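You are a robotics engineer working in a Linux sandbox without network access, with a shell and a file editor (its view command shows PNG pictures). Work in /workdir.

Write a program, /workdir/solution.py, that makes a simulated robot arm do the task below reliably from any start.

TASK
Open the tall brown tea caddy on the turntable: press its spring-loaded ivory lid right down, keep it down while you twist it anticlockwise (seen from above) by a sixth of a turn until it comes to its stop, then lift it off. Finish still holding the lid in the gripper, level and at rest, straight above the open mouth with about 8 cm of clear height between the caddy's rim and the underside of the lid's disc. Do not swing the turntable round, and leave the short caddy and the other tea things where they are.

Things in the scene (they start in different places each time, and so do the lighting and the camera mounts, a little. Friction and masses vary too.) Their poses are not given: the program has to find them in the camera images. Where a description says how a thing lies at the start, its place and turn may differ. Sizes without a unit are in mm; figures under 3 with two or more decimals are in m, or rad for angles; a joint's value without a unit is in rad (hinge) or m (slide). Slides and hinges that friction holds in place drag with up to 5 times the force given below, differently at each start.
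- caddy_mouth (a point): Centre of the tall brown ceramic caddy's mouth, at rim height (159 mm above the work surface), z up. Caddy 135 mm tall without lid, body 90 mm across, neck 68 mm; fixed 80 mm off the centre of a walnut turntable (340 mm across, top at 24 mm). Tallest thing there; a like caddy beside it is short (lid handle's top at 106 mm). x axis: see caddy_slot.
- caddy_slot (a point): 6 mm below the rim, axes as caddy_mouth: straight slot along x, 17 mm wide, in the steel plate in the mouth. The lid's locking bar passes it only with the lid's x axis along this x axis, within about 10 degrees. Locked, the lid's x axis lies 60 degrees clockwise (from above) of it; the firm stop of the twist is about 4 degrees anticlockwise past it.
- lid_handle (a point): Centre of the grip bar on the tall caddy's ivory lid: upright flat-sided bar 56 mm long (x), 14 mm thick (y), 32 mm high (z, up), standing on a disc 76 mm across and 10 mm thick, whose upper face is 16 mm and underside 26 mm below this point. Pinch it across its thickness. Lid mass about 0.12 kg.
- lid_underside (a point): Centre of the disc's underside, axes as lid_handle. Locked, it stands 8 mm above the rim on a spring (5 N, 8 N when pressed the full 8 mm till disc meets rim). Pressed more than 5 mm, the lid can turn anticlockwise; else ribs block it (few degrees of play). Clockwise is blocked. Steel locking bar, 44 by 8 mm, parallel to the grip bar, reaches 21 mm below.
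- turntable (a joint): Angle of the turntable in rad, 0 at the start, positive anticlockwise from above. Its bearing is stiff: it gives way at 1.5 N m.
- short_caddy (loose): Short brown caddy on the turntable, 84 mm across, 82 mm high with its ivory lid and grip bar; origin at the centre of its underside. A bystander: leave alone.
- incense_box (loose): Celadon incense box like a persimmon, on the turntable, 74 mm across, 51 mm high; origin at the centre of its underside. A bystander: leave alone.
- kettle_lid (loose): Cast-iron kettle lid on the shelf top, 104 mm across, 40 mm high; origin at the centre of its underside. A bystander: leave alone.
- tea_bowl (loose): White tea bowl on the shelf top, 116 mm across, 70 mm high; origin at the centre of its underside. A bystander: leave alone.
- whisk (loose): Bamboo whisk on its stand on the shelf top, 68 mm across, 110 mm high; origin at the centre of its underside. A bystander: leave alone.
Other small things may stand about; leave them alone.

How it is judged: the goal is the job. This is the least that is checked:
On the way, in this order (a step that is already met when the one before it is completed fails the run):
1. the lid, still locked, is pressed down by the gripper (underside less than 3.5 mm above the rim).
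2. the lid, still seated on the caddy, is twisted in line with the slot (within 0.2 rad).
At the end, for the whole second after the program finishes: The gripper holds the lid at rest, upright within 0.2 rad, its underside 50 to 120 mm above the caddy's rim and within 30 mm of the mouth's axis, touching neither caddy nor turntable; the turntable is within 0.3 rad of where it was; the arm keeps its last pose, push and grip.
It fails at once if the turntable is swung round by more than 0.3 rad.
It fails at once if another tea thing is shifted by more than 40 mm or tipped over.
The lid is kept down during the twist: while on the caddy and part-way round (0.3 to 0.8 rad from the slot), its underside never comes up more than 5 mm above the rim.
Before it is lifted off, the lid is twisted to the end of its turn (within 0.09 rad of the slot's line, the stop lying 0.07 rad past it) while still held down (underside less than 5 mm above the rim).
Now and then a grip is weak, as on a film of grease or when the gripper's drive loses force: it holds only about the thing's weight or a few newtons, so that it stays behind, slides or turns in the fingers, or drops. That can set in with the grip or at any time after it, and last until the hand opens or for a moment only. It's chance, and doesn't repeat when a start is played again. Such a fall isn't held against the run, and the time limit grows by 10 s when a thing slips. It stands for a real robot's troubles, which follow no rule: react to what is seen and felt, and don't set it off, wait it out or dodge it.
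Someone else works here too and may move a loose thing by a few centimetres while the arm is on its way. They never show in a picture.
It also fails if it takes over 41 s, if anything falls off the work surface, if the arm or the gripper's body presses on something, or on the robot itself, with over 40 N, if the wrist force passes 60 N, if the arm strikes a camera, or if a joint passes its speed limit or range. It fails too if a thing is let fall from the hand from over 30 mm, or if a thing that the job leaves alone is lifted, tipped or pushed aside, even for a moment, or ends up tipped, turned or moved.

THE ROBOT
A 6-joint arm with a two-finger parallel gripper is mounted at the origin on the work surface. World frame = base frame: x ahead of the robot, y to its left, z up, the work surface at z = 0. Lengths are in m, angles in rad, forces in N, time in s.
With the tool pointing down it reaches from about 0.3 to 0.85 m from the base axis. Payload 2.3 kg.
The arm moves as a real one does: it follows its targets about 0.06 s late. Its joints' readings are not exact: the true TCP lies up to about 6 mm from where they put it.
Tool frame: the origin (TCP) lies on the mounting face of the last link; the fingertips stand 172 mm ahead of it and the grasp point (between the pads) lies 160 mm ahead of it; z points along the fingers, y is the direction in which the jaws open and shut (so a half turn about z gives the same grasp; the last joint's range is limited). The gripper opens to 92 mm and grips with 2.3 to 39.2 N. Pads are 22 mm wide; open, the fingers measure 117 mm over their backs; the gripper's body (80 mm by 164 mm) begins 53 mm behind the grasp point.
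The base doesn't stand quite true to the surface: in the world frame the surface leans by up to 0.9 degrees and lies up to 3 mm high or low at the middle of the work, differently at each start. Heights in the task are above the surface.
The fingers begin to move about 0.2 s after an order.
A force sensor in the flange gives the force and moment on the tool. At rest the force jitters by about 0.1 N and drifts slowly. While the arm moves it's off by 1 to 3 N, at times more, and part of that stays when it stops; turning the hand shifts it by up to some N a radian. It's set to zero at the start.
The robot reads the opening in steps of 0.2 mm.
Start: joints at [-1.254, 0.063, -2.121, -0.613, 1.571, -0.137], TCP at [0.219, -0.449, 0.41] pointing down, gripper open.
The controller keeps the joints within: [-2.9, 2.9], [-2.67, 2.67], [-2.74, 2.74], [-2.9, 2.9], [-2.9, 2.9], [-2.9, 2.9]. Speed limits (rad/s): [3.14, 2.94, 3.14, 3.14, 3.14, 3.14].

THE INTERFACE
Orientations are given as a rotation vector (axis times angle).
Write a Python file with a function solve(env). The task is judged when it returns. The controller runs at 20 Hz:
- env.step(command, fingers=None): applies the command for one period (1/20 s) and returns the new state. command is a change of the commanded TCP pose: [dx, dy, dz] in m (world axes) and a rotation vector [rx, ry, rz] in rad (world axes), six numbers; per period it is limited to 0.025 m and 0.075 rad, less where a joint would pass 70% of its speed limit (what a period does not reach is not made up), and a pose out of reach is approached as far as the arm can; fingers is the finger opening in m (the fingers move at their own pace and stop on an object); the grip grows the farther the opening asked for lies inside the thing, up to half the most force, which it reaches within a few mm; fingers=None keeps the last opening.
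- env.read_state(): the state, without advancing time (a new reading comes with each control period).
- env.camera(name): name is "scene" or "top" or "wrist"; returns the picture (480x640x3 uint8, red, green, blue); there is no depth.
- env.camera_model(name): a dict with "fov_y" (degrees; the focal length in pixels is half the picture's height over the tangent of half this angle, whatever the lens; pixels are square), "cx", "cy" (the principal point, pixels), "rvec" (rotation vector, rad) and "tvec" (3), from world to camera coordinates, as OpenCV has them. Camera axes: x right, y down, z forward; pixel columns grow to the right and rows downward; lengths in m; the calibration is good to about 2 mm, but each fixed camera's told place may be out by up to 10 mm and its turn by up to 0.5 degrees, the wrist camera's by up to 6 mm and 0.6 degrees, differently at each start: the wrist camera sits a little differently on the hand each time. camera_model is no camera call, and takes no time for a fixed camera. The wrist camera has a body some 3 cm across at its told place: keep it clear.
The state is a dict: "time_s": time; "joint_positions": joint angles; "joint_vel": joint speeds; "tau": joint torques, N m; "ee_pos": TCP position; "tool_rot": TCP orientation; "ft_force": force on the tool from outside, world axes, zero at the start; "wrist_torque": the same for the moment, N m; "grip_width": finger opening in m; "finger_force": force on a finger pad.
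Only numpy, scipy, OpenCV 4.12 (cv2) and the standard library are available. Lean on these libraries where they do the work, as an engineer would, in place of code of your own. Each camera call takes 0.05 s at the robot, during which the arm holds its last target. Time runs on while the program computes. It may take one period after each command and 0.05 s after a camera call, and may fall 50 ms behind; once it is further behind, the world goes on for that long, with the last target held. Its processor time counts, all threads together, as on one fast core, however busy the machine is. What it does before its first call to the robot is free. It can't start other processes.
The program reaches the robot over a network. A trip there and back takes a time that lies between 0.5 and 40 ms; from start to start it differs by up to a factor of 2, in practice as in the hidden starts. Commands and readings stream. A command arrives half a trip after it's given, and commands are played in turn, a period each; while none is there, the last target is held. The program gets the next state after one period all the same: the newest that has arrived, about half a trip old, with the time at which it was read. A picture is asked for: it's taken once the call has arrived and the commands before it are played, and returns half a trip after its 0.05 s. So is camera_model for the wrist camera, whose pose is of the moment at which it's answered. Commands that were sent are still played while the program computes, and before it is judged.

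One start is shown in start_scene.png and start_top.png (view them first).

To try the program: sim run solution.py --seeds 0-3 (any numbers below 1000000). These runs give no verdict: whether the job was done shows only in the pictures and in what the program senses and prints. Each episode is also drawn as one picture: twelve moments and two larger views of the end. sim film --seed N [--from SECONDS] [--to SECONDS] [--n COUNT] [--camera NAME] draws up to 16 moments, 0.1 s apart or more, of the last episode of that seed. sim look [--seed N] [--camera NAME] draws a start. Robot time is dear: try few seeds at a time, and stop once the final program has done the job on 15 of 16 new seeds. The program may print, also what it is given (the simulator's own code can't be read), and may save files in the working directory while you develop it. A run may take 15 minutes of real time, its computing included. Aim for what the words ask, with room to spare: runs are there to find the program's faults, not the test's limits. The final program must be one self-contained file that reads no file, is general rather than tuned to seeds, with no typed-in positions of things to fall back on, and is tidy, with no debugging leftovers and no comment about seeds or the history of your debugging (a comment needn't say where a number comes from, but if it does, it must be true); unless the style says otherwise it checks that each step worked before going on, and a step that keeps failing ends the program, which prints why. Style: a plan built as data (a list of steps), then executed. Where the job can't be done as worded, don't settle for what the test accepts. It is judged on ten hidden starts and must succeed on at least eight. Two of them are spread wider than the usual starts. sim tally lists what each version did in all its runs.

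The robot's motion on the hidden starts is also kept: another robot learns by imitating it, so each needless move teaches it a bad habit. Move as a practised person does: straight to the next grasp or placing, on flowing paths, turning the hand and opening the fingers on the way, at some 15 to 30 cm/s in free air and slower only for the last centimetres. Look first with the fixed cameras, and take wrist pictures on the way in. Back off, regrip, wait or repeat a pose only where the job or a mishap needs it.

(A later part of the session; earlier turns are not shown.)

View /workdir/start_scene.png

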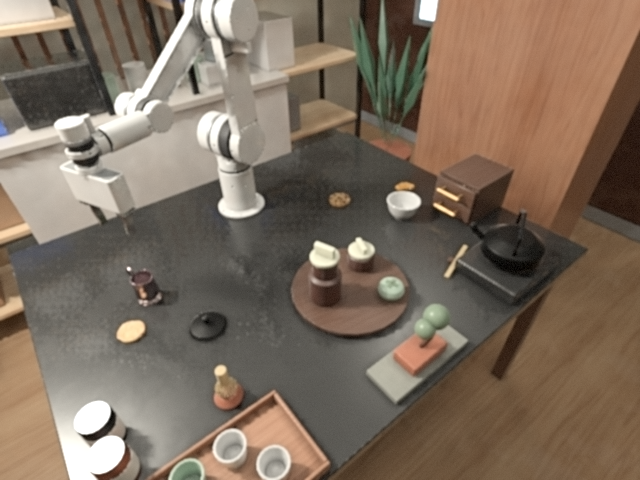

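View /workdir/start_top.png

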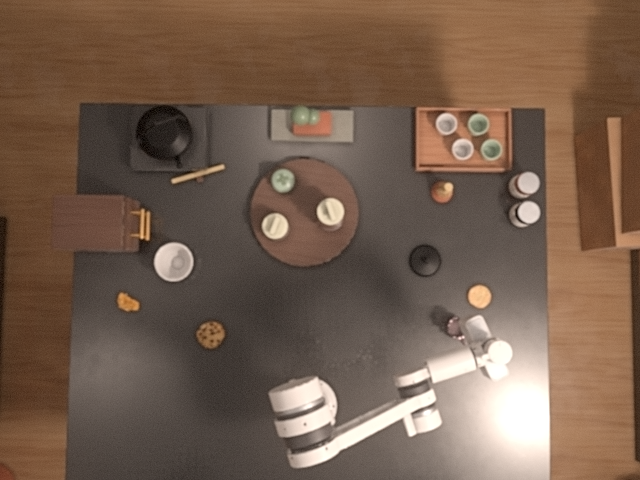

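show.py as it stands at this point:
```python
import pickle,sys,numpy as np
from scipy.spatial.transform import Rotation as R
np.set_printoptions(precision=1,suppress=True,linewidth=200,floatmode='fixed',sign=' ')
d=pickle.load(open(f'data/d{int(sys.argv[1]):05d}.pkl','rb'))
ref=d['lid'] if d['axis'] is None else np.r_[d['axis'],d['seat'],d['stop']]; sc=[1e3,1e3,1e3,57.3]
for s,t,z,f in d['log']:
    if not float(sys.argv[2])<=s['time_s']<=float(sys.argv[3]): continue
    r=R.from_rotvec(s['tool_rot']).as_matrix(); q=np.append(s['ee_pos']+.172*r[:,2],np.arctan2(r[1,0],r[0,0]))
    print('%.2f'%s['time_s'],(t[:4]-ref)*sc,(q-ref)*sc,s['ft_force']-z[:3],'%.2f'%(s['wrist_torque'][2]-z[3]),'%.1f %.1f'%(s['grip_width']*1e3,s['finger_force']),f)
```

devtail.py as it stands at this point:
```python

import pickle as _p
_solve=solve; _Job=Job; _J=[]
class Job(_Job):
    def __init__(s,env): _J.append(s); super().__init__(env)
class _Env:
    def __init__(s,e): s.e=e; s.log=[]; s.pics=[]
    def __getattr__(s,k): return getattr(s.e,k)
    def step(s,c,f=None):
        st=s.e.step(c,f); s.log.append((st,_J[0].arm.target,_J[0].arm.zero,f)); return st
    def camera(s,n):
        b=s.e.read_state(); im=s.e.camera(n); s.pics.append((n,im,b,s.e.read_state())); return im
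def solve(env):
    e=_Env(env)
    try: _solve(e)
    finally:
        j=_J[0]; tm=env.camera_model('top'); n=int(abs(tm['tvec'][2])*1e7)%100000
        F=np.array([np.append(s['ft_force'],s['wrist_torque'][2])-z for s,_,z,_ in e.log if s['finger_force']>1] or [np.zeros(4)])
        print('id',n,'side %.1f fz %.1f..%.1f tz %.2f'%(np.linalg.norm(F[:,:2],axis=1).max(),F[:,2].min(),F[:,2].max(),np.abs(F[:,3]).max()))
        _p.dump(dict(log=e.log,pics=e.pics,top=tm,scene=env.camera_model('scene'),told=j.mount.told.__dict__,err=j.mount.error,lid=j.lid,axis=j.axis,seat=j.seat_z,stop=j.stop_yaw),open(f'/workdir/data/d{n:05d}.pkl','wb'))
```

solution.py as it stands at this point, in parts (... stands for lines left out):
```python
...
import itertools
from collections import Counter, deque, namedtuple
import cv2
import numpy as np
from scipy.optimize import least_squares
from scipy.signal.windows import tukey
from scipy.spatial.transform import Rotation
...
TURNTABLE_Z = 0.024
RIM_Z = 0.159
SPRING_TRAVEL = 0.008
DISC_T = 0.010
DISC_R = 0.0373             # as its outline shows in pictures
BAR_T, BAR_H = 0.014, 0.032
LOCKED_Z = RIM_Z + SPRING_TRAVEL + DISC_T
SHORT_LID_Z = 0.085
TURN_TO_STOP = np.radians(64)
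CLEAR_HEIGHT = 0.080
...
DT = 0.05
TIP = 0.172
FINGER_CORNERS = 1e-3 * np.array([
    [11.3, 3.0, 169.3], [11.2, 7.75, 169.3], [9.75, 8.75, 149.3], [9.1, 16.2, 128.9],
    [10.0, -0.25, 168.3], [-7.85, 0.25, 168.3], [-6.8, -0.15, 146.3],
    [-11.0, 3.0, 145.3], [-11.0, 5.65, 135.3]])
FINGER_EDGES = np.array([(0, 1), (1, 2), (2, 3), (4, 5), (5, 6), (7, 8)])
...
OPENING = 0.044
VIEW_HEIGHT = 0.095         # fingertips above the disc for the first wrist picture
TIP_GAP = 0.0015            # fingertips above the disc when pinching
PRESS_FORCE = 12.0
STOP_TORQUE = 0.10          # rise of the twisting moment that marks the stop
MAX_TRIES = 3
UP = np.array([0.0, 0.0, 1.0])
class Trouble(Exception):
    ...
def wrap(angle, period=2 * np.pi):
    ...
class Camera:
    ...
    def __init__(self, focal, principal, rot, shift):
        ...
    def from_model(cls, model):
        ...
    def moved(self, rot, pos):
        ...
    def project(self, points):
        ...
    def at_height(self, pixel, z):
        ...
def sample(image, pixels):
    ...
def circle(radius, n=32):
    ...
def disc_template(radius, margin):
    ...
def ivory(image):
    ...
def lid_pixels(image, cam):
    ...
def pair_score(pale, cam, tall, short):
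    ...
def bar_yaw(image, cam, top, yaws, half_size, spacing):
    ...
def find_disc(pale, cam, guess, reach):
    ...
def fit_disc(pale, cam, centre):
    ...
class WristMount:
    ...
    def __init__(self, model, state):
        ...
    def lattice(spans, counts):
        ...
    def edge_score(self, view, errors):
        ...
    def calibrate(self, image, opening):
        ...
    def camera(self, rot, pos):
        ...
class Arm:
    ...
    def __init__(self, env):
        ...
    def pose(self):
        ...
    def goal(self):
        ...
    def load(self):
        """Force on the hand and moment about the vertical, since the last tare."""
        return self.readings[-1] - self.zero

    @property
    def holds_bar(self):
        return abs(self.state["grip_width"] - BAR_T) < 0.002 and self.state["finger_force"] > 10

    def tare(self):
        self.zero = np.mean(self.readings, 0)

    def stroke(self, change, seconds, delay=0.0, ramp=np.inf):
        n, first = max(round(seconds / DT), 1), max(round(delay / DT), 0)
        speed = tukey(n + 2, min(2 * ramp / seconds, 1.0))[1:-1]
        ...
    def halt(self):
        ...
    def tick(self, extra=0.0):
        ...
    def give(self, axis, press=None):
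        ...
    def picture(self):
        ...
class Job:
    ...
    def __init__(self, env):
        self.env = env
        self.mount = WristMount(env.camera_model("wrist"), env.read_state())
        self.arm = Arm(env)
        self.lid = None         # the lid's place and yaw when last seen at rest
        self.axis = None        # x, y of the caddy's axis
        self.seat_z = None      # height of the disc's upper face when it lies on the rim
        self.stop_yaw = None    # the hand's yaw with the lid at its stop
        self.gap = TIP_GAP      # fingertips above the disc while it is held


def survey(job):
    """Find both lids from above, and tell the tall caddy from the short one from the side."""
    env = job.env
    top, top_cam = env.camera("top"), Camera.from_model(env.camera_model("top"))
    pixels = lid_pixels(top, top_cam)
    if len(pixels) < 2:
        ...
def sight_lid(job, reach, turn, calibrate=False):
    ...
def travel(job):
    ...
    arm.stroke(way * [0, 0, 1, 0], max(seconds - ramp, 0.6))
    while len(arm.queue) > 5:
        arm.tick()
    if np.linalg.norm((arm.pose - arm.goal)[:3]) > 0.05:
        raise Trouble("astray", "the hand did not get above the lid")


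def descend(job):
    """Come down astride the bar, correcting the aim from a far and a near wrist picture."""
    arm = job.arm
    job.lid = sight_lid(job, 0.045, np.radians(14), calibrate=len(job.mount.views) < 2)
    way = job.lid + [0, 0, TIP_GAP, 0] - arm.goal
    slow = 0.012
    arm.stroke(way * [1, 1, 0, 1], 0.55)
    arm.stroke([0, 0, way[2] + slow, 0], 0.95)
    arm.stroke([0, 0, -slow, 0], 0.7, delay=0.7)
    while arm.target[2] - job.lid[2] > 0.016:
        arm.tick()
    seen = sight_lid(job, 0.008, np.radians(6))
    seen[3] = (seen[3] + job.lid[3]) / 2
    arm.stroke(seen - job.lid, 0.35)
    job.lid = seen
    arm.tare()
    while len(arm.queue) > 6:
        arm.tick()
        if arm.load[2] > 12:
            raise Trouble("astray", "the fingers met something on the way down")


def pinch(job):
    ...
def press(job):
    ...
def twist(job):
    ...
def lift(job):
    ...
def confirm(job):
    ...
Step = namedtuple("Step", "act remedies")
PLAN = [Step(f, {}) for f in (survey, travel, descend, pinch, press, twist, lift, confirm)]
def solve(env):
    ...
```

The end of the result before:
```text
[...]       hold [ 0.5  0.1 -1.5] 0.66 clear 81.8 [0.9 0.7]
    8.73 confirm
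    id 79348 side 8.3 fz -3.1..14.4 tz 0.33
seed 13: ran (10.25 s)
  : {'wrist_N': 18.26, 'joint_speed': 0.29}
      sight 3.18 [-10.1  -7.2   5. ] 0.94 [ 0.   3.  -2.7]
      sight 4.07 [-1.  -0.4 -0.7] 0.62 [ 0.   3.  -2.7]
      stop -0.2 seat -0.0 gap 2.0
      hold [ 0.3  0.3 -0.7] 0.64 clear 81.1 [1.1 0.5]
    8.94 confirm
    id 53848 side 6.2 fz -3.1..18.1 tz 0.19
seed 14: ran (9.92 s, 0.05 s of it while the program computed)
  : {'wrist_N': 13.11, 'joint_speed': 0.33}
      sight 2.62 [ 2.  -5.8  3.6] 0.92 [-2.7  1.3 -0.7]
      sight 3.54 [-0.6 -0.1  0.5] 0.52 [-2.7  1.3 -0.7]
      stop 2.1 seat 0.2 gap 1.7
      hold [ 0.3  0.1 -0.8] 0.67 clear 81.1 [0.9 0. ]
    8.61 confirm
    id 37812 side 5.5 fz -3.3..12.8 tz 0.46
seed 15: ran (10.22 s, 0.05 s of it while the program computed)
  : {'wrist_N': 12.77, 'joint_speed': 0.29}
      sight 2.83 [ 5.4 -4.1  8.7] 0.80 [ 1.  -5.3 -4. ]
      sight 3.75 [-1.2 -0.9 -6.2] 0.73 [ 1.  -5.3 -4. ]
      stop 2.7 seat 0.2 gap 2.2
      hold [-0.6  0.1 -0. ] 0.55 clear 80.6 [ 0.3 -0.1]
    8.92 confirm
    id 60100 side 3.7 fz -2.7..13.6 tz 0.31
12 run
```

```bash
cd /workdir; python3 show.py 1143 6.5 7.1; echo; python3 show.py 68059 7.2 9.1; echo; python3 show.py 53848 4.8 7.5 | awk 'NR%2||NR>45'; cat > v5.py <<'E'
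import pickle,sys,cv2,numpy as np
rows=[]
for n in sys.argv[1:]:
    d=pickle.load(open(f'data/d{int(n):05d}.pkl','rb')); P=[p for p in d['pics'] if p[0]=='wrist'][1:]
    print(n,[(round(p[2]['time_s'],3),round(p[3]['time_s'],3)) for p in P])
    r=[cv2.resize(p[1][130:410,170:450],None,fx=1.4,fy=1.4) for p in P][-5:]
    rows.append(np.hstack(r+[r[0]*0]*(5-len(r))))
cv2.imwrite('m.png',np.vstack(rows)[...,::-1])
E
python3 v5.py 60100 68059 61265 79348
```

View /workdir/m.png

```text
6.53 [-2.3  0.3 -2.0 -4.2] [ 0.2  0.0  1.5 -6.3] [ 3.4 -2.7 10.9] -0.03 14.0 19.6 0.0
6.58 [-2.3  0.3 -2.1 -3.1] [ 0.3 -0.0  1.5 -4.8] [ 3.2 -2.9 12.1] -0.03 14.0 19.6 0.0
6.62 [-2.3  0.2 -2.1 -2.3] [ 0.3 -0.0  1.5 -3.6] [ 3.8 -2.0 12.0] -0.03 14.0 19.6 0.0
6.67 [-2.4  0.2 -2.1 -1.6] [ 0.4 -0.0  1.5 -2.7] [ 4.2 -2.7 12.4] -0.02 14.0 19.6 0.0
6.72 [-2.4  0.2 -2.0 -1.0] [ 0.4 -0.0  1.5 -1.9] [ 3.3 -3.1 12.6] -0.02 14.0 19.6 0.0
6.78 [-2.4  0.2 -2.0 -0.4] [ 0.4 -0.0  1.5 -1.3] [ 3.1 -2.7 11.9] -0.04 14.0 19.6 0.0
6.83 [-2.5  0.1 -2.0  0.1] [ 0.4 -0.0  1.5 -0.7] [ 3.5 -2.6 11.7] -0.05 14.0 19.6 0.0
6.88 [-2.5  0.1 -2.0  0.7] [ 0.4 -0.0  1.5 -0.1] [ 3.8 -1.8 11.9] -0.05 14.0 19.6 0.0
6.92 [-2.6  0.1 -2.0  1.3] [ 0.2  0.0  1.2  0.5] [ 4.9 -1.0  5.6] -0.01 14.0 14.5 0.0
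6.97 [-2.6  0.1 -2.4  1.9] [-0.2  0.0  0.8  1.0] [ 4.8 -0.9  5.7] -0.02 14.0 8.7 0.0

7.24 [-2.4  0.4 -1.2 -0.2] [-0.1 -0.2  1.6 -1.1] [-2.4 -3.9 12.4] -0.04 14.0 19.6 0.0
7.29 [-2.4  0.4 -1.1  0.3] [-0.1 -0.2  1.7 -0.6] [-4.7 -4.0 13.1] -0.12 14.0 19.6 0.0
7.34 [-2.5  0.3 -1.1  0.9] [-0.1 -0.2  1.7  0.0] [-7.8 -4.0 13.4] -0.22 14.0 19.6 0.0
7.39 [-2.6  0.3 -1.0  0.6] [-0.2 -0.2  1.7  0.5] [-6.1 -3.4 12.0] -0.38 14.0 19.7 0.0
7.44 [-2.7  0.3 -0.6 -0.4] [-0.3 -0.2  1.7  0.6] [-2.7 -3.1  9.8] -0.37 14.0 19.7 0.0
7.49 [-2.6  0.3  0.1 -1.7] [-0.3 -0.2  1.7 -0.1] [ 0.5 -3.9  6.6] -0.06 14.0 19.6 0.0
7.54 [-2.6  0.3  1.2 -2.7] [-0.6 -0.2  1.7 -1.1] [-0.3 -3.4  7.4] 0.01 14.0 19.6 0.0
7.59 [-2.4  0.3  2.8 -3.0] [-1.1 -0.2  1.8 -2.2] [ 2.7 -2.9  6.0] -0.04 14.0 19.6 0.0
7.64 [-2.2  0.4  4.6 -3.0] [-1.3 -0.2  2.6 -2.8] [ 4.6 -2.9  4.7] -0.08 14.0 19.6 0.0
7.69 [-1.9  0.4  6.5 -3.0] [-1.3 -0.2  4.0 -3.0] [ 2.7 -2.3  4.1] -0.05 14.0 19.6 0.0
7.74 [-1.6  0.4  8.5 -3.0] [-1.3 -0.2  5.7 -3.0] [ 2.2 -3.4  3.0] -0.05 14.0 19.6 0.0
7.79 [-1.3  0.4 10.5 -3.0] [-1.3 -0.2  7.6 -3.0] [ 1.7 -3.8  2.9] -0.04 14.0 19.6 0.0
7.84 [-1.1  0.4 12.5 -3.0] [-1.2 -0.2  9.6 -3.0] [ 0.9 -4.3  1.5] -0.04 14.0 19.6 0.0
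7.89 [-0.8  0.4 14.5 -3.0] [-1.2 -0.2 11.4 -3.0] [ 1.6 -3.0 -1.9] -0.05 14.0 19.6 0.0
7.94 [-0.6  0.4 16.4 -3.0] [-1.3 -0.1 13.0 -3.0] [ 3.2 -3.1 -2.8] -0.08 14.0 19.6 0.0
7.99 [-0.3  0.4 18.6 -3.0] [-1.2 -0.1 14.7 -3.0] [ 1.6 -3.7 -1.5] -0.06 14.0 19.6 0.0
8.04 [-0.0  0.4 21.3 -3.0] [-1.1 -0.0 16.5 -3.0] [ 1.0 -3.3 -2.3] -0.03 14.0 19.6 0.0
8.09 [ 0.2  0.4 24.8 -3.0] [-1.1  0.0 18.6 -3.0] [-0.8 -2.8 -2.7] -0.02 14.0 19.6 0.0
8.14 [ 0.4  0.4 29.4 -3.0] [-1.0  0.0 21.4 -3.0] [-1.7 -2.4 -2.2] 0.00 14.0 19.6 0.0
8.19 [ 0.6  0.4 34.9 -3.0] [-1.0  0.0 25.1 -3.0] [-2.7 -2.4 -2.6] 0.02 14.0 19.6 0.0
8.24 [ 0.6  0.4 41.4 -3.0] [-0.8  0.0 30.2 -3.0] [-1.8 -3.4 -2.6] 0.02 14.0 19.6 0.0
8.29 [ 0.6  0.4 48.4 -3.0] [-0.5  0.0 36.6 -3.0] [-1.6 -4.1 -2.8] 0.02 14.0 19.6 0.0
8.34 [ 0.6  0.4 55.5 -3.0] [-0.2  0.0 43.9 -3.0] [-1.1 -2.9 -3.4] 0.01 14.0 19.6 0.0
8.39 [ 0.6  0.4 62.2 -3.0] [-0.0  0.0 51.7 -3.0] [-3.3 -1.9 -3.6] 0.01 14.0 19.6 0.0
8.44 [ 0.6  0.4 68.2 -3.0] [ 0.3  0.0 59.6 -3.0] [-2.0 -1.4 -1.8] 0.02 14.0 19.6 0.0
8.49 [ 0.6  0.4 73.0 -3.0] [ 0.6  0.0 66.9 -3.0] [-2.1 -2.1 -1.8] 0.01 14.0 19.6 0.0
8.54 [ 0.6  0.4 76.7 -3.0] [ 0.9  0.0 73.2 -3.0] [-3.2 -2.0 -1.6] 0.02 14.0 19.6 0.0
8.59 [ 0.6  0.4 79.2 -3.0] [ 1.2  0.0 78.1 -3.0] [-1.8 -1.9 -0.4] 0.02 14.0 19.6 0.0
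8.64 [ 0.6  0.4 80.8 -3.0] [ 1.3  0.0 81.1 -3.0] [-1.9 -2.4 -1.7] 0.01 14.0 19.6 0.0
8.69 [ 0.6  0.4 81.5 -3.0] [ 1.1  0.0 82.6 -3.0] [-2.0 -2.8 -1.8] 0.02 14.0 19.6 0.0
8.74 [ 0.6  0.4 81.7 -3.0] [ 0.9  0.0 82.7 -3.0] [-1.7 -2.6 -2.2] 0.01 14.0 19.6 0.0
8.79 [ 0.6  0.4 81.7 -3.0] [ 0.6  0.0 82.5 -3.0] [-2.2 -2.5 -1.8] 0.02 14.0 19.6 0.0
8.84 [ 0.6  0.4 81.7 -3.0] [ 0.6  0.0 82.4 -3.0] [-2.0 -2.7 -2.0] 0.02 14.0 15.2 0.0
8.89 [ 0.6  0.4 81.7 -3.0] [ 0.6  0.0 82.2 -3.0] [-1.8 -2.6 -1.8] 0.02 14.0 9.0 0.0
8.94 [ 0.6  0.4 81.7 -3.0] [ 0.6  0.0 82.1 -3.0] [-2.1 -2.6 -1.6] 0.02 14.0 19.6 0.0

4.82 [  0.0  -0.0   9.5 -63.8] [  0.2  -0.5  10.0 -63.8] [-0.0 -0.1 -0.1] 0.00 20.2 0.0 0.0
4.92 [ -0.0   0.1   9.4 -63.8] [  0.1  -0.4  10.1 -63.8] [-1.0  1.0 -0.1] -0.02 14.0 19.5 0.0
5.02 [ -0.1   0.3   7.7 -63.8] [  0.2  -0.4  10.1 -63.8] [-2.3  0.6 -0.3] -0.02 14.0 19.5 0.0
5.12 [ -0.2   0.4   4.4 -63.8] [  0.9  -0.1   9.6 -63.8] [-2.5  1.6  4.3] -0.04 14.0 19.5 0.0
5.22 [ -0.6   0.4   1.8 -63.8] [  1.0  -0.1   6.1 -63.9] [-0.5  2.3  5.1] -0.02 14.0 19.5 0.0
5.32 [ -1.0   0.5   1.0 -63.8] [  0.6  -0.4   2.8 -63.9] [ 1.5  0.8  6.7] -0.00 14.0 19.5 0.0
5.42 [ -1.2   0.7   0.1 -63.8] [  0.5  -0.4   2.3 -63.9] [ 0.3  0.4  6.5] 0.01 14.0 19.5 0.0
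5.52 [ -1.4   0.9  -0.7 -63.8] [  0.5  -0.4   2.2 -63.9] [-0.1 -0.4  8.5] 0.01 14.0 19.5 0.0
5.62 [ -1.6   1.0  -1.2 -63.8] [  0.9  -0.3   2.0 -63.9] [-2.3 -1.6 13.8] 0.04 14.0 19.5 0.0
5.72 [ -2.0   1.1  -1.0 -62.1] [  1.0  -0.1   2.1 -63.6] [ 0.4 -0.4 12.6] -0.02 14.0 19.5 0.0
5.82 [ -2.4   1.1  -1.0 -58.1] [  0.9   0.2   2.1 -61.2] [  0.5   1.5  11.8] -0.03 14.0 19.5 0.0
5.92 [ -2.7   1.0  -0.9 -53.0] [  0.5   0.3   2.1 -56.8] [  1.2   1.3  12.4] -0.03 14.0 19.5 0.0
6.02 [ -2.9   0.9  -0.8 -47.8] [  0.1   0.2   2.1 -51.6] [  1.5   1.9  12.3] -0.02 14.0 19.5 0.0
6.12 [ -2.9   0.8  -0.8 -42.6] [ -0.1   0.2   2.1 -46.5] [  2.7   1.4  10.6] -0.01 14.0 19.5 0.0
6.22 [ -2.8   0.8  -1.0 -37.5] [ -0.2   0.2   2.1 -41.3] [  2.4   0.6  13.4] -0.00 14.0 19.5 0.0
6.32 [ -2.7   0.7  -0.9 -32.3] [ -0.2   0.2   2.1 -36.1] [  2.0   1.5  11.0] 0.00 14.0 19.5 0.0
6.42 [ -2.7   0.7  -1.0 -27.2] [ -0.2   0.2   2.1 -31.0] [  3.0   1.4  12.0] 0.01 14.0 19.5 0.0
6.52 [ -2.6   0.6  -1.0 -22.0] [ -0.2   0.2   2.1 -25.8] [  3.4   1.4  10.1] 0.02 14.0 19.5 0.0
6.62 [ -2.5   0.6  -1.3 -16.9] [ -0.2   0.1   2.1 -20.6] [  2.9   2.0  10.0] 0.01 14.0 19.5 0.0
6.72 [ -2.4   0.5  -1.5 -11.7] [ -0.0   0.2   2.1 -15.5] [  2.2   0.3  10.7] 0.02 14.0 19.5 0.0
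6.82 [-2.4  0.4 -1.6 -7.0] [  0.2   0.2   2.0 -10.3] [  4.2   1.4  12.8] 0.01 14.0 19.5 0.0
6.92 [-2.4  0.4 -1.6 -4.0] [ 0.3  0.3  2.0 -6.2] [  3.2   2.2  11.6] -0.00 14.0 19.5 0.0
7.02 [-2.5  0.3 -1.7 -2.1] [ 0.3  0.3  2.0 -3.5] [  4.7   1.5  12.1] 0.02 14.0 19.5 0.0
7.07 [-2.5  0.2 -1.7 -1.4] [ 0.3  0.3  2.0 -2.5] [  4.1   1.3  11.8] 0.03 14.0 19.5 0.0
7.12 [-2.5  0.2 -1.7 -0.9] [ 0.3  0.3  2.0 -1.8] [  4.2   2.3  11.7] 0.01 14.0 19.5 0.0
7.17 [-2.5  0.2 -1.7 -0.3] [ 0.3  0.3  2.1 -1.1] [  4.1   2.7  12.3] 0.02 14.0 19.5 0.0
7.22 [-2.6  0.1 -1.7  0.3] [ 0.3  0.3  2.0 -0.6] [  4.0   2.6  12.2] 0.00 14.0 19.5 0.0
7.27 [-2.6  0.1 -1.7  0.9] [ 0.3  0.2  2.0  0.0] [  1.2   1.1  15.1] -0.11 14.0 19.5 0.0
7.32 [-2.6  0.1 -1.6  0.5] [ 0.2  0.2  2.0  0.5] [-2.1  0.2 18.1] -0.19 14.0 19.6 0.0
7.37 [-2.7  0.0 -1.2 -0.4] [ 0.2  0.2  2.0  0.6] [-0.5  0.9 17.4] -0.15 14.0 19.6 0.0
7.42 [-2.7 -0.0 -0.5 -1.7] [ 0.1  0.2  2.0 -0.0] [  2.3   1.3  11.7] 0.07 14.0 19.6 0.0
7.47 [-2.7 -0.1  0.6 -2.7] [-0.1  0.1  2.1 -1.1] [  4.2   1.4  10.2] 0.09 14.0 19.5 0.0
60100 [(2.767, 2.833), (3.683, 3.75), (8.85, 8.917)]
68059 [(2.942, 3.017), (3.867, 3.942), (8.942, 9.017)]
61265 [(2.7, 2.783), (3.633, 3.717), (8.817, 8.892)]
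79348 [(2.675, 2.742), (3.592, 3.667), (8.667, 8.733)]
```

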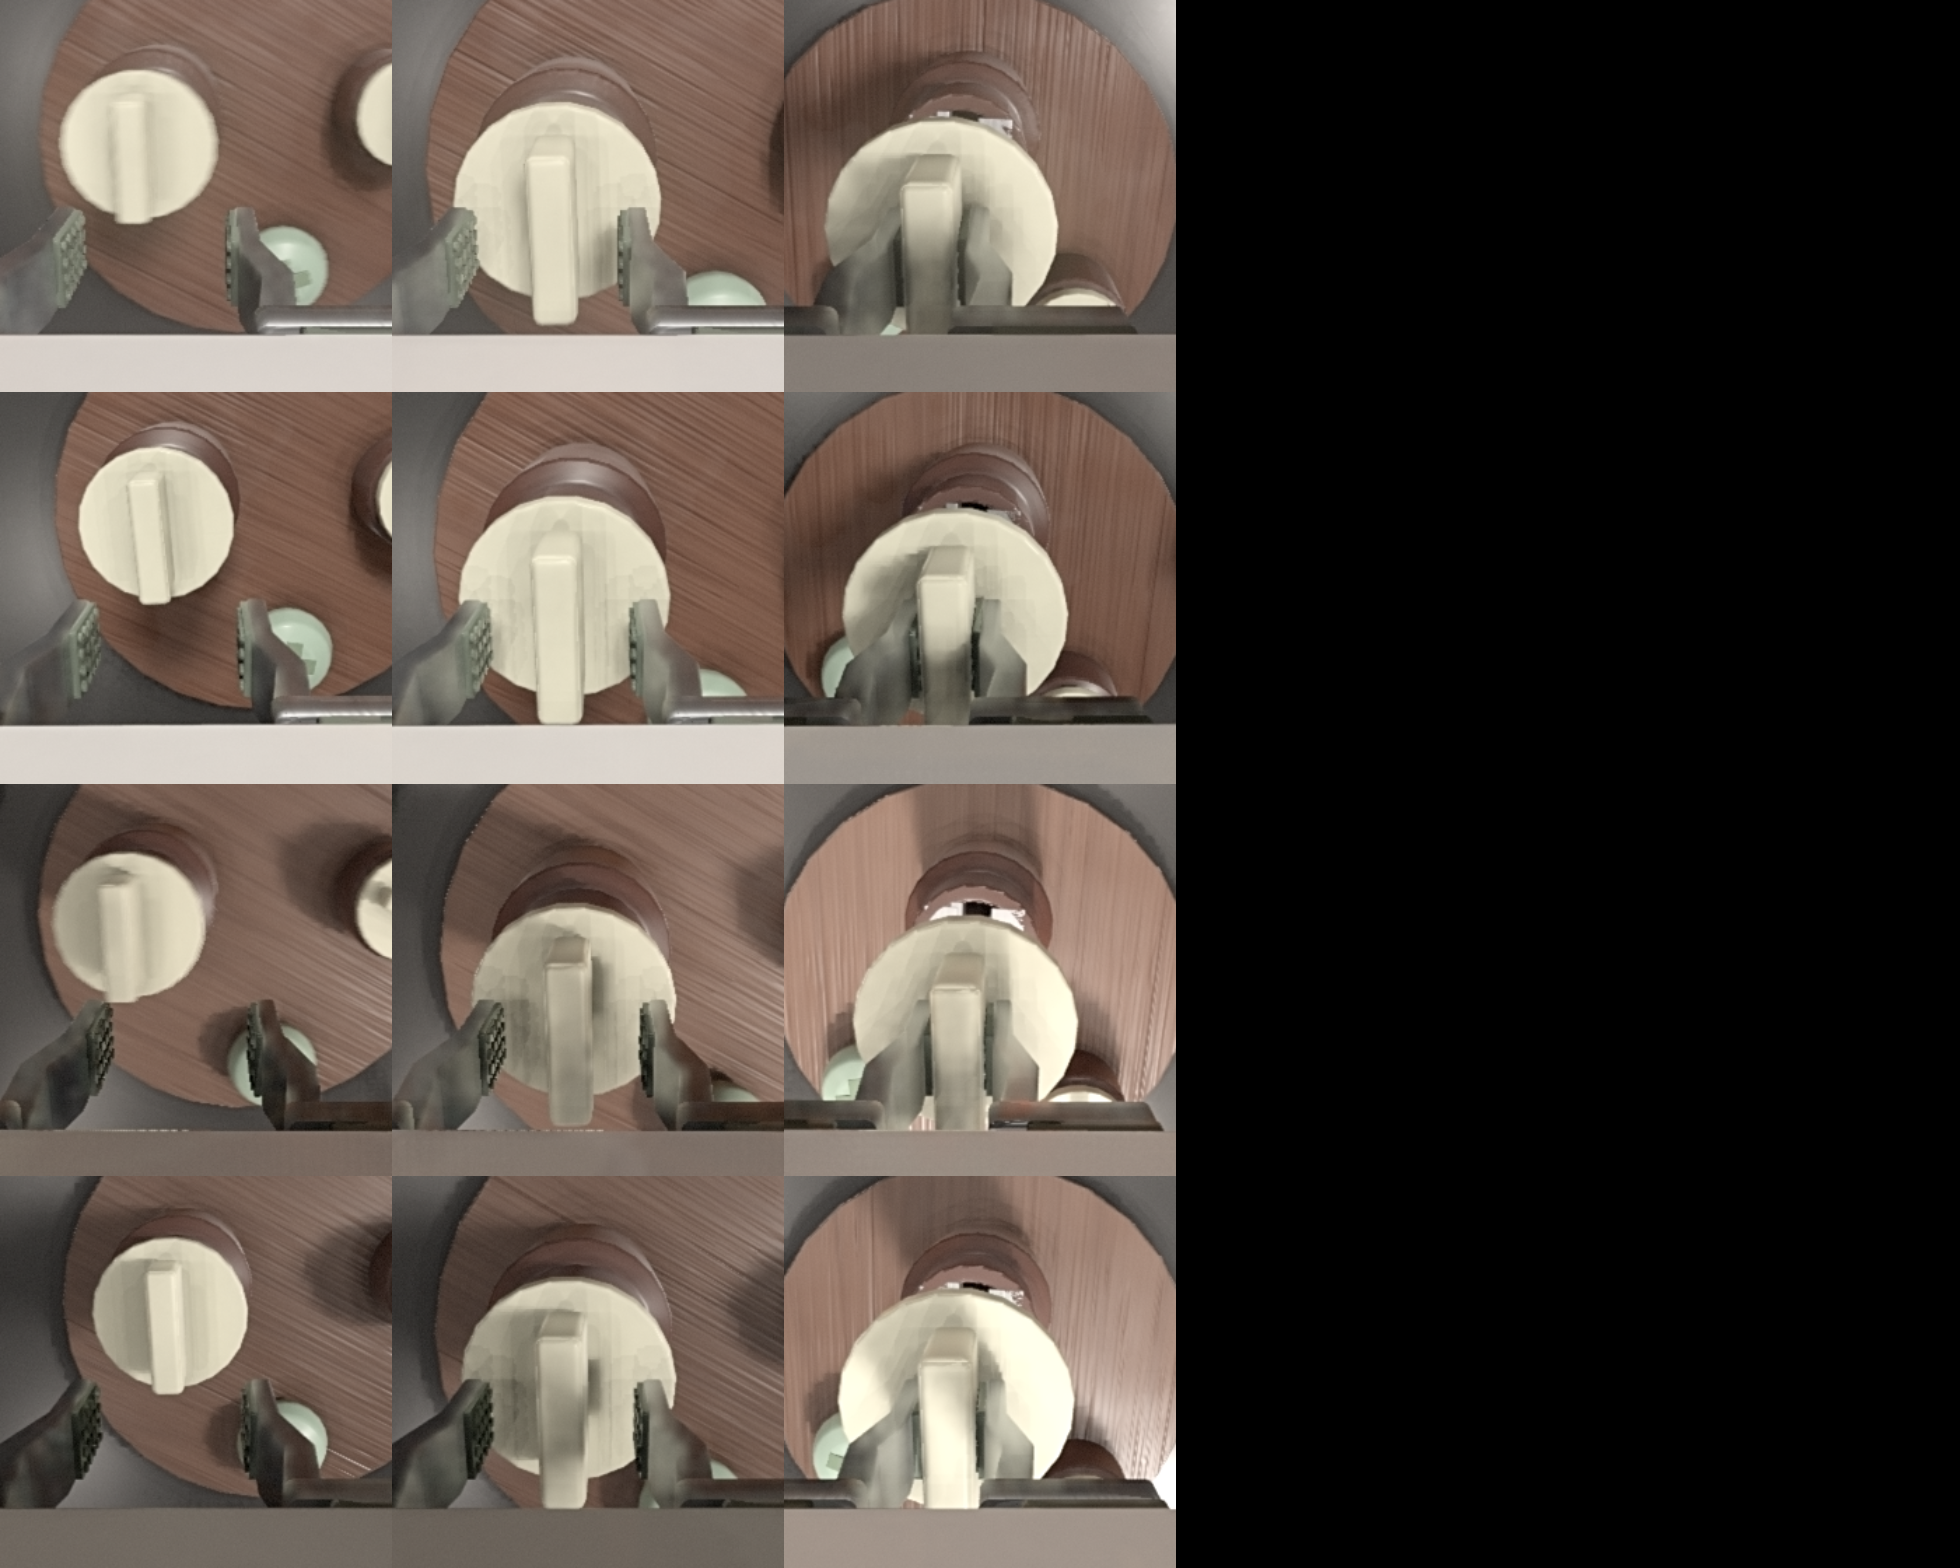

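```bash
cd /workdir; python3 - <<'E'
s=open('solution.py').read()
s=s.replace('self.state["finger_force"] > 10','self.state["finger_force"] > 13')
s=s.replace('''    def tare(self):''','''    @property
    def empty(self):
        return self.state["grip_width"] < BAR_T - 0.003

    def tare(self):''')
s=s.replace('''        self.gap = TIP_GAP      # fingertips above the disc while it is held
''','''        self.gap = TIP_GAP      # fingertips above the disc while it is held
        self.has_slid = False   # the lid has slid in the present grip
        self.drag = deque(maxlen=6)     # latest moments of the freely turning lid

    @property
    def clearance(self):
        """Height of the held lid's underside above the rim."""
        return self.arm.pose[2] - self.gap - self.seat_z
''')
s=s[:s.index('def descend(job)')]+'''def aim(job):
    """Correct the aim from a wrist picture, and come down astride the bar."""
    arm = job.arm
    job.lid = sight_lid(job, 0.045, np.radians(14), calibrate=len(job.mount.views) < 2)
    way = job.lid + [0, 0, TIP_GAP, 0] - arm.goal
    slow = np.clip(-way[2], 0, 0.012)
    seconds = 0.4 + 6.5 * abs(way[2] + slow)
    # Close above the bar, the hand must be in line before it goes down.
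    delay = 0.4 if way[2] > -0.08 and np.linalg.norm(way[:2]) > 0.008 else 0.0
    arm.stroke(way * [1, 1, 0, 1], 0.55)
    arm.stroke([0, 0, way[2] + slow, 0], seconds, delay)
    arm.stroke([0, 0, -slow, 0], 0.7 * slow / 0.012, delay + seconds - 0.25)
    arm.tick()
    arm.tare()
    while len(arm.queue) and arm.target[2] - job.lid[2] > 0.016:
        arm.tick()
        if arm.load[2] > 10:
            raise Trouble("blocked", "the fingers met something on the way down")


def close_in(job):
    """Centre the hand on the lid from a near wrist picture while the descent ends."""
    arm = job.arm
    seen = sight_lid(job, 0.008, np.radians(6))
    seen[3] = (seen[3] + job.lid[3]) / 2
    arm.stroke(seen - job.lid, 0.35)
    job.lid = seen
    while len(arm.queue) > 6:
        arm.tick()


def pinch(job):
    """Close the fingers on the bar as the hand comes to rest."""
    arm = job.arm
    arm.fingers = 0.0
    for _ in range(20):
        arm.tick()
        if arm.state["grip_width"] > 0.030 and arm.state["finger_force"] < 0.5:
            arm.tare()
        if arm.holds_bar:
            job.gap, job.has_slid = max(arm.pose[2] - job.lid[2], 0.0), False
            if job.axis is None:
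                job.axis, job.stop_yaw = job.lid[:2], job.lid[3] + TURN_TO_STOP
                job.seat_z = job.lid[2] - SPRING_TRAVEL
            return
    raise Trouble("slack", "the fingers have no firm hold of the bar")


def press(job):
    """Push the lid down against its spring until the disc bears on the rim."""
    arm = job.arm
    way = job.seat_z + job.gap - 0.0015 - arm.goal[2]
    if way < 0:
        arm.stroke([0, 0, way, 0], 0.45)
    bearing = 0
    for _ in range(50):
        if arm.load[2] > PRESS_FORCE:
            arm.halt()
        arm.tick(arm.give(job.axis, None if len(arm.queue) else PRESS_FORCE + 2))
        bearing = bearing + 1 if arm.load[2] > PRESS_FORCE - 1.5 else 0
        if bearing >= 2 and job.clearance < 0.0025:
            return
        if job.clearance < -0.008:
            break
    raise Trouble("blocked", "the lid does not bear on the rim")


def twist(job):
    """Turn the lid, held down, briskly at first and slowly at last, until the stop is felt."""
    arm = job.arm
    rate = 0.0
    while True:
        left = job.stop_yaw - arm.target[3]
        rate = min(rate + 0.010, 0.045, 0.010 + 0.2 * max(left - 0.03, 0))
        change = arm.give(job.axis, PRESS_FORCE) + [0, 0, 0, rate]
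        if job.clearance > 0.0015:
            change[2] = min(change[2], 0.0)
        arm.tick(change)
        moment, left = -arm.load[3], job.stop_yaw - arm.pose[3]
        if not arm.holds_bar:
            raise Trouble("slack", "the grip gave way in the twist")
        if left < np.radians(6) and moment > np.median(job.drag) + STOP_TORQUE:
            print(f"  stop {np.degrees(-left):.1f} seat {1e3*job.clearance:.1f} gap {job.gap*1e3:.1f}")#DEV
            job.stop_yaw = arm.pose[3]
            job.gap = max(arm.pose[2] - job.seat_z, 0.0)
            return
        if moment > 0.55 or np.linalg.norm(arm.load[:2]) > 20:
            raise Trouble("jammed", "the lid jams short of its stop")
        if left < -np.radians(9):
            raise Trouble("jammed", "no stop was felt")
        if left > np.radians(3):
            job.drag.append(moment)


def rise(job):
    """Play the queued strokes upward, watching the grip and the pull."""
    arm = job.arm
    weak = 0
    while len(arm.queue):
        arm.tick(arm.give(job.axis) if job.clearance < 0.022 and not job.perched else 0.0)
        weak = 0 if arm.holds_bar else weak + 1
        if arm.load[2] < -9:
            raise Trouble("jammed", "the lid catches in the mouth")
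        if arm.empty or weak >= 3:
            raise Trouble("slack", "the grip gave way in the lift")


def lift(job):
    """Ease off the stop, draw the locking bar gently through the slot, and raise the lid."""
    arm = job.arm
    job.perched = False
    way = job.seat_z + job.gap + CLEAR_HEIGHT - arm.goal[2]
    gentle = 0.035
    arm.stroke([0, 0, 0, job.stop_yaw - np.radians(3) - arm.goal[3]], 0.25)
    arm.stroke([0, 0, gentle, 0], 1.2, ramp=0.35)
    arm.stroke([0, 0, way - gentle, 0], 0.8, delay=0.6)
    rise(job)


def confirm(job):
    """See that the lid hangs firmly in the fingers, where it was taken."""
    arm = job.arm
    for _ in range(3):
        arm.tick()
    image, rot, pos = arm.picture()
    if not arm.holds_bar:
        raise Trouble("slack", "the grip gave way after the lift")
    cam, pale = job.mount.camera(rot, pos), ivory(image)
    expected = pos + (TIP + job.gap) * rot[:, 2]
    place, share = fit_disc(pale, cam, expected)
    print(f"  hold {np.round(rot.T@(place-expected)*1e3,1)} {share:.2f} clear {1e3*(place[2]-job.seat_z):.1f} {np.round((place[:2]-job.axis)*1e3,1)}")#DEV
    slid = expected[2] - place[2]
    if share < 0.4 or np.linalg.norm((place - expected)[:2]) > 0.003 or job.gap + slid > 0.012:
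        raise Trouble("slack", "the lid has moved in the fingers")
    if slid > 0.0025:
        kind = "slack" if job.has_slid else "slid"
        job.gap, job.has_slid = job.gap + slid, True
        raise Trouble(kind, "the lid has slid down in the fingers")


def make_up_height(job):
    """Raise the hand by as much as the lid has slid."""
    job.arm.stroke([0, 0, CLEAR_HEIGHT - job.clearance, 0], 0.3)
    rise(job)


def regrip(job):
    """Open and close the fingers while their tips keep the lid down."""
    arm = job.arm
    arm.fingers = 0.026
    for _ in range(10):
        arm.tick(arm.give(job.axis, PRESS_FORCE - 2))
        if arm.state["grip_width"] > BAR_T + 0.003:
            break
    arm.fingers = 0.0
    for period in range(20):
        arm.tick(arm.give(job.axis, PRESS_FORCE - 2))
        if period > 4 and arm.holds_bar:
            job.gap = 0.0
            return
    raise Trouble("slack", "the fingers have no firm hold of the bar")


def set_down(job):
    """Lower a lid that is still in the fingers back onto its spring."""
    arm = job.arm
    rest = job.seat_z + SPRING_TRAVEL + 0.002
    way = rest + TIP_GAP - arm.goal[2]
    if way < 0:
        arm.stroke([0, 0, way, 0], 0.4 - 12 * way)
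    while len(arm.queue) and not arm.empty and arm.load[2] < 3:
        arm.tick()
    arm.halt()
    job.lid = np.array([*job.axis, rest, job.stop_yaw - np.radians(4)])


def let_go(job):
    """Open the fingers for a new grasp."""
    arm = job.arm
    arm.fingers = OPENING
    for _ in range(20):
        arm.tick()
        if arm.state["grip_width"] > OPENING - 0.004:
            return
    raise Trouble("blocked", "the fingers do not open")


def back_off(job):
    """Go straight up to where the wrist camera has a clear view."""
    arm = job.arm
    way = job.lid[2] + VIEW_HEIGHT - arm.goal[2]
    arm.stroke([0, 0, way, 0], 0.4 + 5 * abs(way))
    while len(arm.queue):
        arm.tick()


GRASP = [aim, close_in, pinch]
PLAN = [survey, travel, *GRASP, press, twist, lift, confirm]

# (failed step, trouble): the steps done in its place.
REMEDIES = {
    (survey, "unseen"): [survey],
    (aim, "unseen"): [back_off, aim],
    (aim, "blocked"): [back_off, aim],
    (close_in, "unseen"): [back_off, aim, close_in],
    (pinch, "slack"): [let_go, close_in, pinch],
    (press, "blocked"): [let_go, back_off, *GRASP, press],
    (twist, "slack"): [regrip, press, twist],
    (twist, "jammed"): [regrip, press, twist],
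    (regrip, "slack"): [regrip],
    (lift, "jammed"): [press, twist, lift],
    (lift, "slack"): [set_down, let_go, *GRASP, lift],
    (confirm, "slid"): [make_up_height, confirm],
    (confirm, "slack"): [set_down, let_go, *GRASP, lift, confirm],
    (make_up_height, "slack"): [set_down, let_go, *GRASP, lift],
}


def solve(env):
    job = Job(env)
    steps, failures = deque(PLAN), Counter()
    while steps:
        step = steps.popleft()
        try:
            step(job)
            print(f"{job.arm.state['time_s']:.2f} {step.__name__}")#DEV
        except Trouble as trouble:
            kind, why = trouble.args
            job.arm.halt()
            failures[step] += 1
            if (step, kind) not in REMEDIES or failures[step] >= MAX_TRIES:
                print(f"Stopped at step '{step.__name__}': {why}.")
                return
            print(f"{job.arm.state['time_s']:.1f} s, step '{step.__name__}': {why}; putting it right.")
            steps.extendleft(reversed(REMEDIES[step, kind]))
    print(f"Done: the lid is held {1000 * job.clearance:.0f} mm above the rim.")
'''
open('solution.py','w').write(s)
t=open('devtail.py').read()
t=t.replace("        st=s.e.step(c,f);","""        j=_J[0]
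        if INJ and j.axis is not None and not hasattr(s,'n'):
            k=int(abs(s.e.camera_model('top')['tvec'][2])*1e7)%len(INJ); kind,v,dur,w=INJ[k]
            if (kind=='z' and j.clearance>v) or (kind=='y' and j.arm.pose[3]>j.stop_yaw-v): s.n=dur; s.w=w; print('  INJECT',INJ[k],j.arm.state['time_s'])
        if getattr(s,'n',0)>0:
            s.n=0 if f>0.02 else s.n-1; f=max(f,s.w)
        st=s.e.step(c,f);""")
open('devtail.py','w').write(t)
E
cat > dev.sh <<'E'
(cat solution.py; echo "INJ=${2:-[]}"; cat devtail.py) > dev.py; sim run dev.py --seeds $1 | grep -v -e 'drawn' -e printed: | sed 's/peaks (forces.*limit)//' | grep -v -E ' (survey|travel|aim|close_in|pinch|press|twist|lift|confirm)$'
E
sh dev.sh 16-19 "[('z',0.06,999,0.0146)]"; sh dev.sh 20-21 "[('y',0.7,999,0.016)]"
```

```text
seed 16: ran (16.71 s)
  : {'wrist_N': 21.01, 'joint_speed': 0.29}
      sight 2.92 [ 8.4 13.8  6.1] 1.00 [-3.3 -1.  -3.3]
      sight 3.79 [-0.6  0.5 -0.7] 0.61 [-3.3 -1.  -3.3]
      stop 1.6 seat -0.0 gap 1.7
      INJECT ('z', 0.06, 999, 0.0146) 7.9917
    8.5 s, step 'confirm': the grip gave way after the lift; putting it right.
    9.47 set_down
    9.97 let_go
      sight 10.06 [  8.2  -8.8 -12.1] 0.31 [-3.3 -1.  -3.3]
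    10.1 s, step 'aim': the wrist camera does not show the lid where it should be; putting it right.
    10.91 back_off
      sight 10.99 [ 8.7 -4.8 -5. ] 0.66 [-3.3 -1.  -3.3]
      sight 11.88 [ 0.3 -0.4 -0.3] 0.39 [-3.3 -1.  -3.3]
    11.9 s, step 'close_in': the wrist camera does not show the lid where it should be; putting it right.
    12.68 back_off
      sight 12.76 [-0.5  0.1 -0.2] 0.67 [-3.3 -1.  -3.3]
      sight 13.64 [ 0.6 -0.2 -0. ] 0.32 [-3.3 -1.  -3.3]
    13.6 s, step 'close_in': the wrist camera does not show the lid where it should be; putting it right.
    14.44 back_off
      sight 14.53 [0.2 0.7 2.2] 0.70 [-3.3 -1.  -3.3]
      sight 15.40 [ 0.4 -1.  -0.8] 0.32 [-3.3 -1.  -3.3]
    Stopped at step 'close_in': the wrist camera does not show the lid where it should be.
    id 40449 side 13.1 fz -3.7..19.4 tz 0.17
seed 17: ran (12.71 s, 0.05 s of it while the program computed)
  : {'wrist_N': 18.47, 'joint_speed': 0.29}
      sight 2.57 [ 16.  -10.8   5.9] 1.00 [ 3.7 -1.  -4. ]
      sight 3.49 [-0.8 -0.  -1.1] 0.71 [ 3.7 -1.  -4. ]
      stop 0.8 seat -0.1 gap 1.7
      INJECT ('z', 0.06, 999, 0.0146) 7.6917
    8.2 s, step 'confirm': the grip gave way after the lift; putting it right.
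    9.42 set_down
    9.92 let_go
      sight 10.00 [26. 44.  0.] 0.00 [ 3.7 -1.  -4. ]
    10.0 s, step 'aim': the wrist camera does not show the lid where it should be; putting it right.
    10.85 back_off
      sight 10.93 [ 27.5  45.8 -34. ] 0.17 [ 3.7 -1.  -4. ]
    10.9 s, step 'aim': the wrist camera does not show the lid where it should be; putting it right.
    11.32 back_off
      sight 11.40 [ 28.7  45.3 -30.8] 0.16 [ 3.7 -1.  -4. ]
    Stopped at step 'aim': the wrist camera does not show the lid where it should be.
    id 90812 side 5.4 fz -2.6..18.7 tz 0.32
seed 18: ran (12.37 s)
  : {'wrist_N': 33.42, 'joint_speed': 0.29}
      sight 2.88 [ 0.3 -4.7  7. ] 0.94 [-3.3  1.  -4.7]
      sight 3.71 [-1.2 -1.  -1.6] 0.72 [-3.3  1.  -4.7]
      stop 2.1 seat -0.0 gap 1.9
      INJECT ('z', 0.06, 999, 0.0146) 8.0083
    8.5 s, step 'confirm': the grip gave way after the lift; putting it right.
    9.19 set_down
    9.69 let_go
      sight 9.77 [ 2.  16.8 -3.9] 0.36 [-3.3  1.  -4.7]
    9.8 s, step 'aim': the wrist camera does not show the lid where it should be; putting it right.
    10.52 back_off
      sight 10.59 [ 9.2 20.5  3.4] 0.42 [-3.3  1.  -4.7]
    10.6 s, step 'aim': the wrist camera does not show the lid where it should be; putting it right.
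    10.99 back_off
      sight 11.07 [ 9.4 20.1  4.4] 0.39 [-3.3  1.  -4.7]
    Stopped at step 'aim': the wrist camera does not show the lid where it should be.
    id 19956 side 14.6 fz -2.4..38.0 tz 0.29
seed 19: ran (16.97 s, 0.05 s of it while the program computed)
  : {'wrist_N': 27.38, 'joint_speed': 0.29}
      sight 3.34 [-2.8 -7.3 10.9] 0.76 [-1.3 -3.   0. ]
      sight 4.21 [-1.8 -0.3 -4.5] 0.68 [-1.3 -3.   0. ]
    5.9 s, step 'twist': the grip gave way in the twist; putting it right.
    6.56 regrip
    6.8 s, step 'twist': the grip gave way in the twist; putting it right.
    7.41 regrip
      stop 2.4 seat 0.1 gap 0.0
      INJECT ('z', 0.06, 999, 0.0146) 10.5583
    11.0 s, step 'confirm': the grip gave way after the lift; putting it right.
    11.78 set_down
    12.28 let_go
      sight 12.35 [ 0.5  6.  -4.2] 0.52 [-1.3 -3.   0. ]
      sight 12.72 [ 1.8  1.6 10.8] 0.52 [-1.3 -3.   0. ]
      hold [-2.6  0.4  6.8] 0.54 clear 73.7 [-1.9  1.6]
    15.1 s, step 'confirm': the lid has slid down in the fingers; putting it right.
    15.44 make_up_height
      hold [-2.6  0.4  0.1] 0.55 clear 81.5 [-1.1  1.8]
    Done: the lid is held 82 mm above the rim.
    id 37166 side 8.9 fz -3.2..26.9 tz 0.14
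4 run
seed 20: ran (10.57 s)
  : {'wrist_N': 15.29, 'joint_speed': 0.29}
      sight 2.61 [ 8.3 18.8  4.3] 0.82 [ 0.3  0.3 -2.7]
      sight 3.48 [-0.3 -1.5  0.2] 0.60 [ 0.3  0.3 -2.7]
      INJECT ('y', 0.7, 999, 0.016) 5.7333
    6.0 s, step 'twist': the grip gave way in the twist; putting it right.
    6.68 regrip
      stop -0.7 seat -0.7 gap 0.0
      hold [-0.9 -0.  -0.1] 0.52 clear 80.4 [-0.5 -0.7]
    Done: the lid is held 80 mm above the rim.
    id 34392 side 7.9 fz -3.2..15.6 tz 0.25
seed 21: ran (12.57 s)
  : {'wrist_N': 14.93, 'joint_speed': 0.29}
      sight 3.17 [-12.5 -12.    4.3] 0.94 [ 2.   0.3 -1.3]
      sight 4.04 [0.2 0.4 0.2] 0.67 [ 2.   0.3 -1.3]
      INJECT ('y', 0.7, 999, 0.016) 6.2917
    6.5 s, step 'twist': the grip gave way in the twist; putting it right.
    7.24 regrip
    7.5 s, step 'twist': the grip gave way in the twist; putting it right.
    8.24 regrip
      stop 2.9 seat -1.2 gap 0.0
      hold [-0.3  0.2 -1.3] 0.64 clear 82.1 [ 0.9 -0.7]
    Done: the lid is held 81 mm above the rim.
    id 95346 side 4.5 fz -3.6..14.2 tz 0.50
2 run
```

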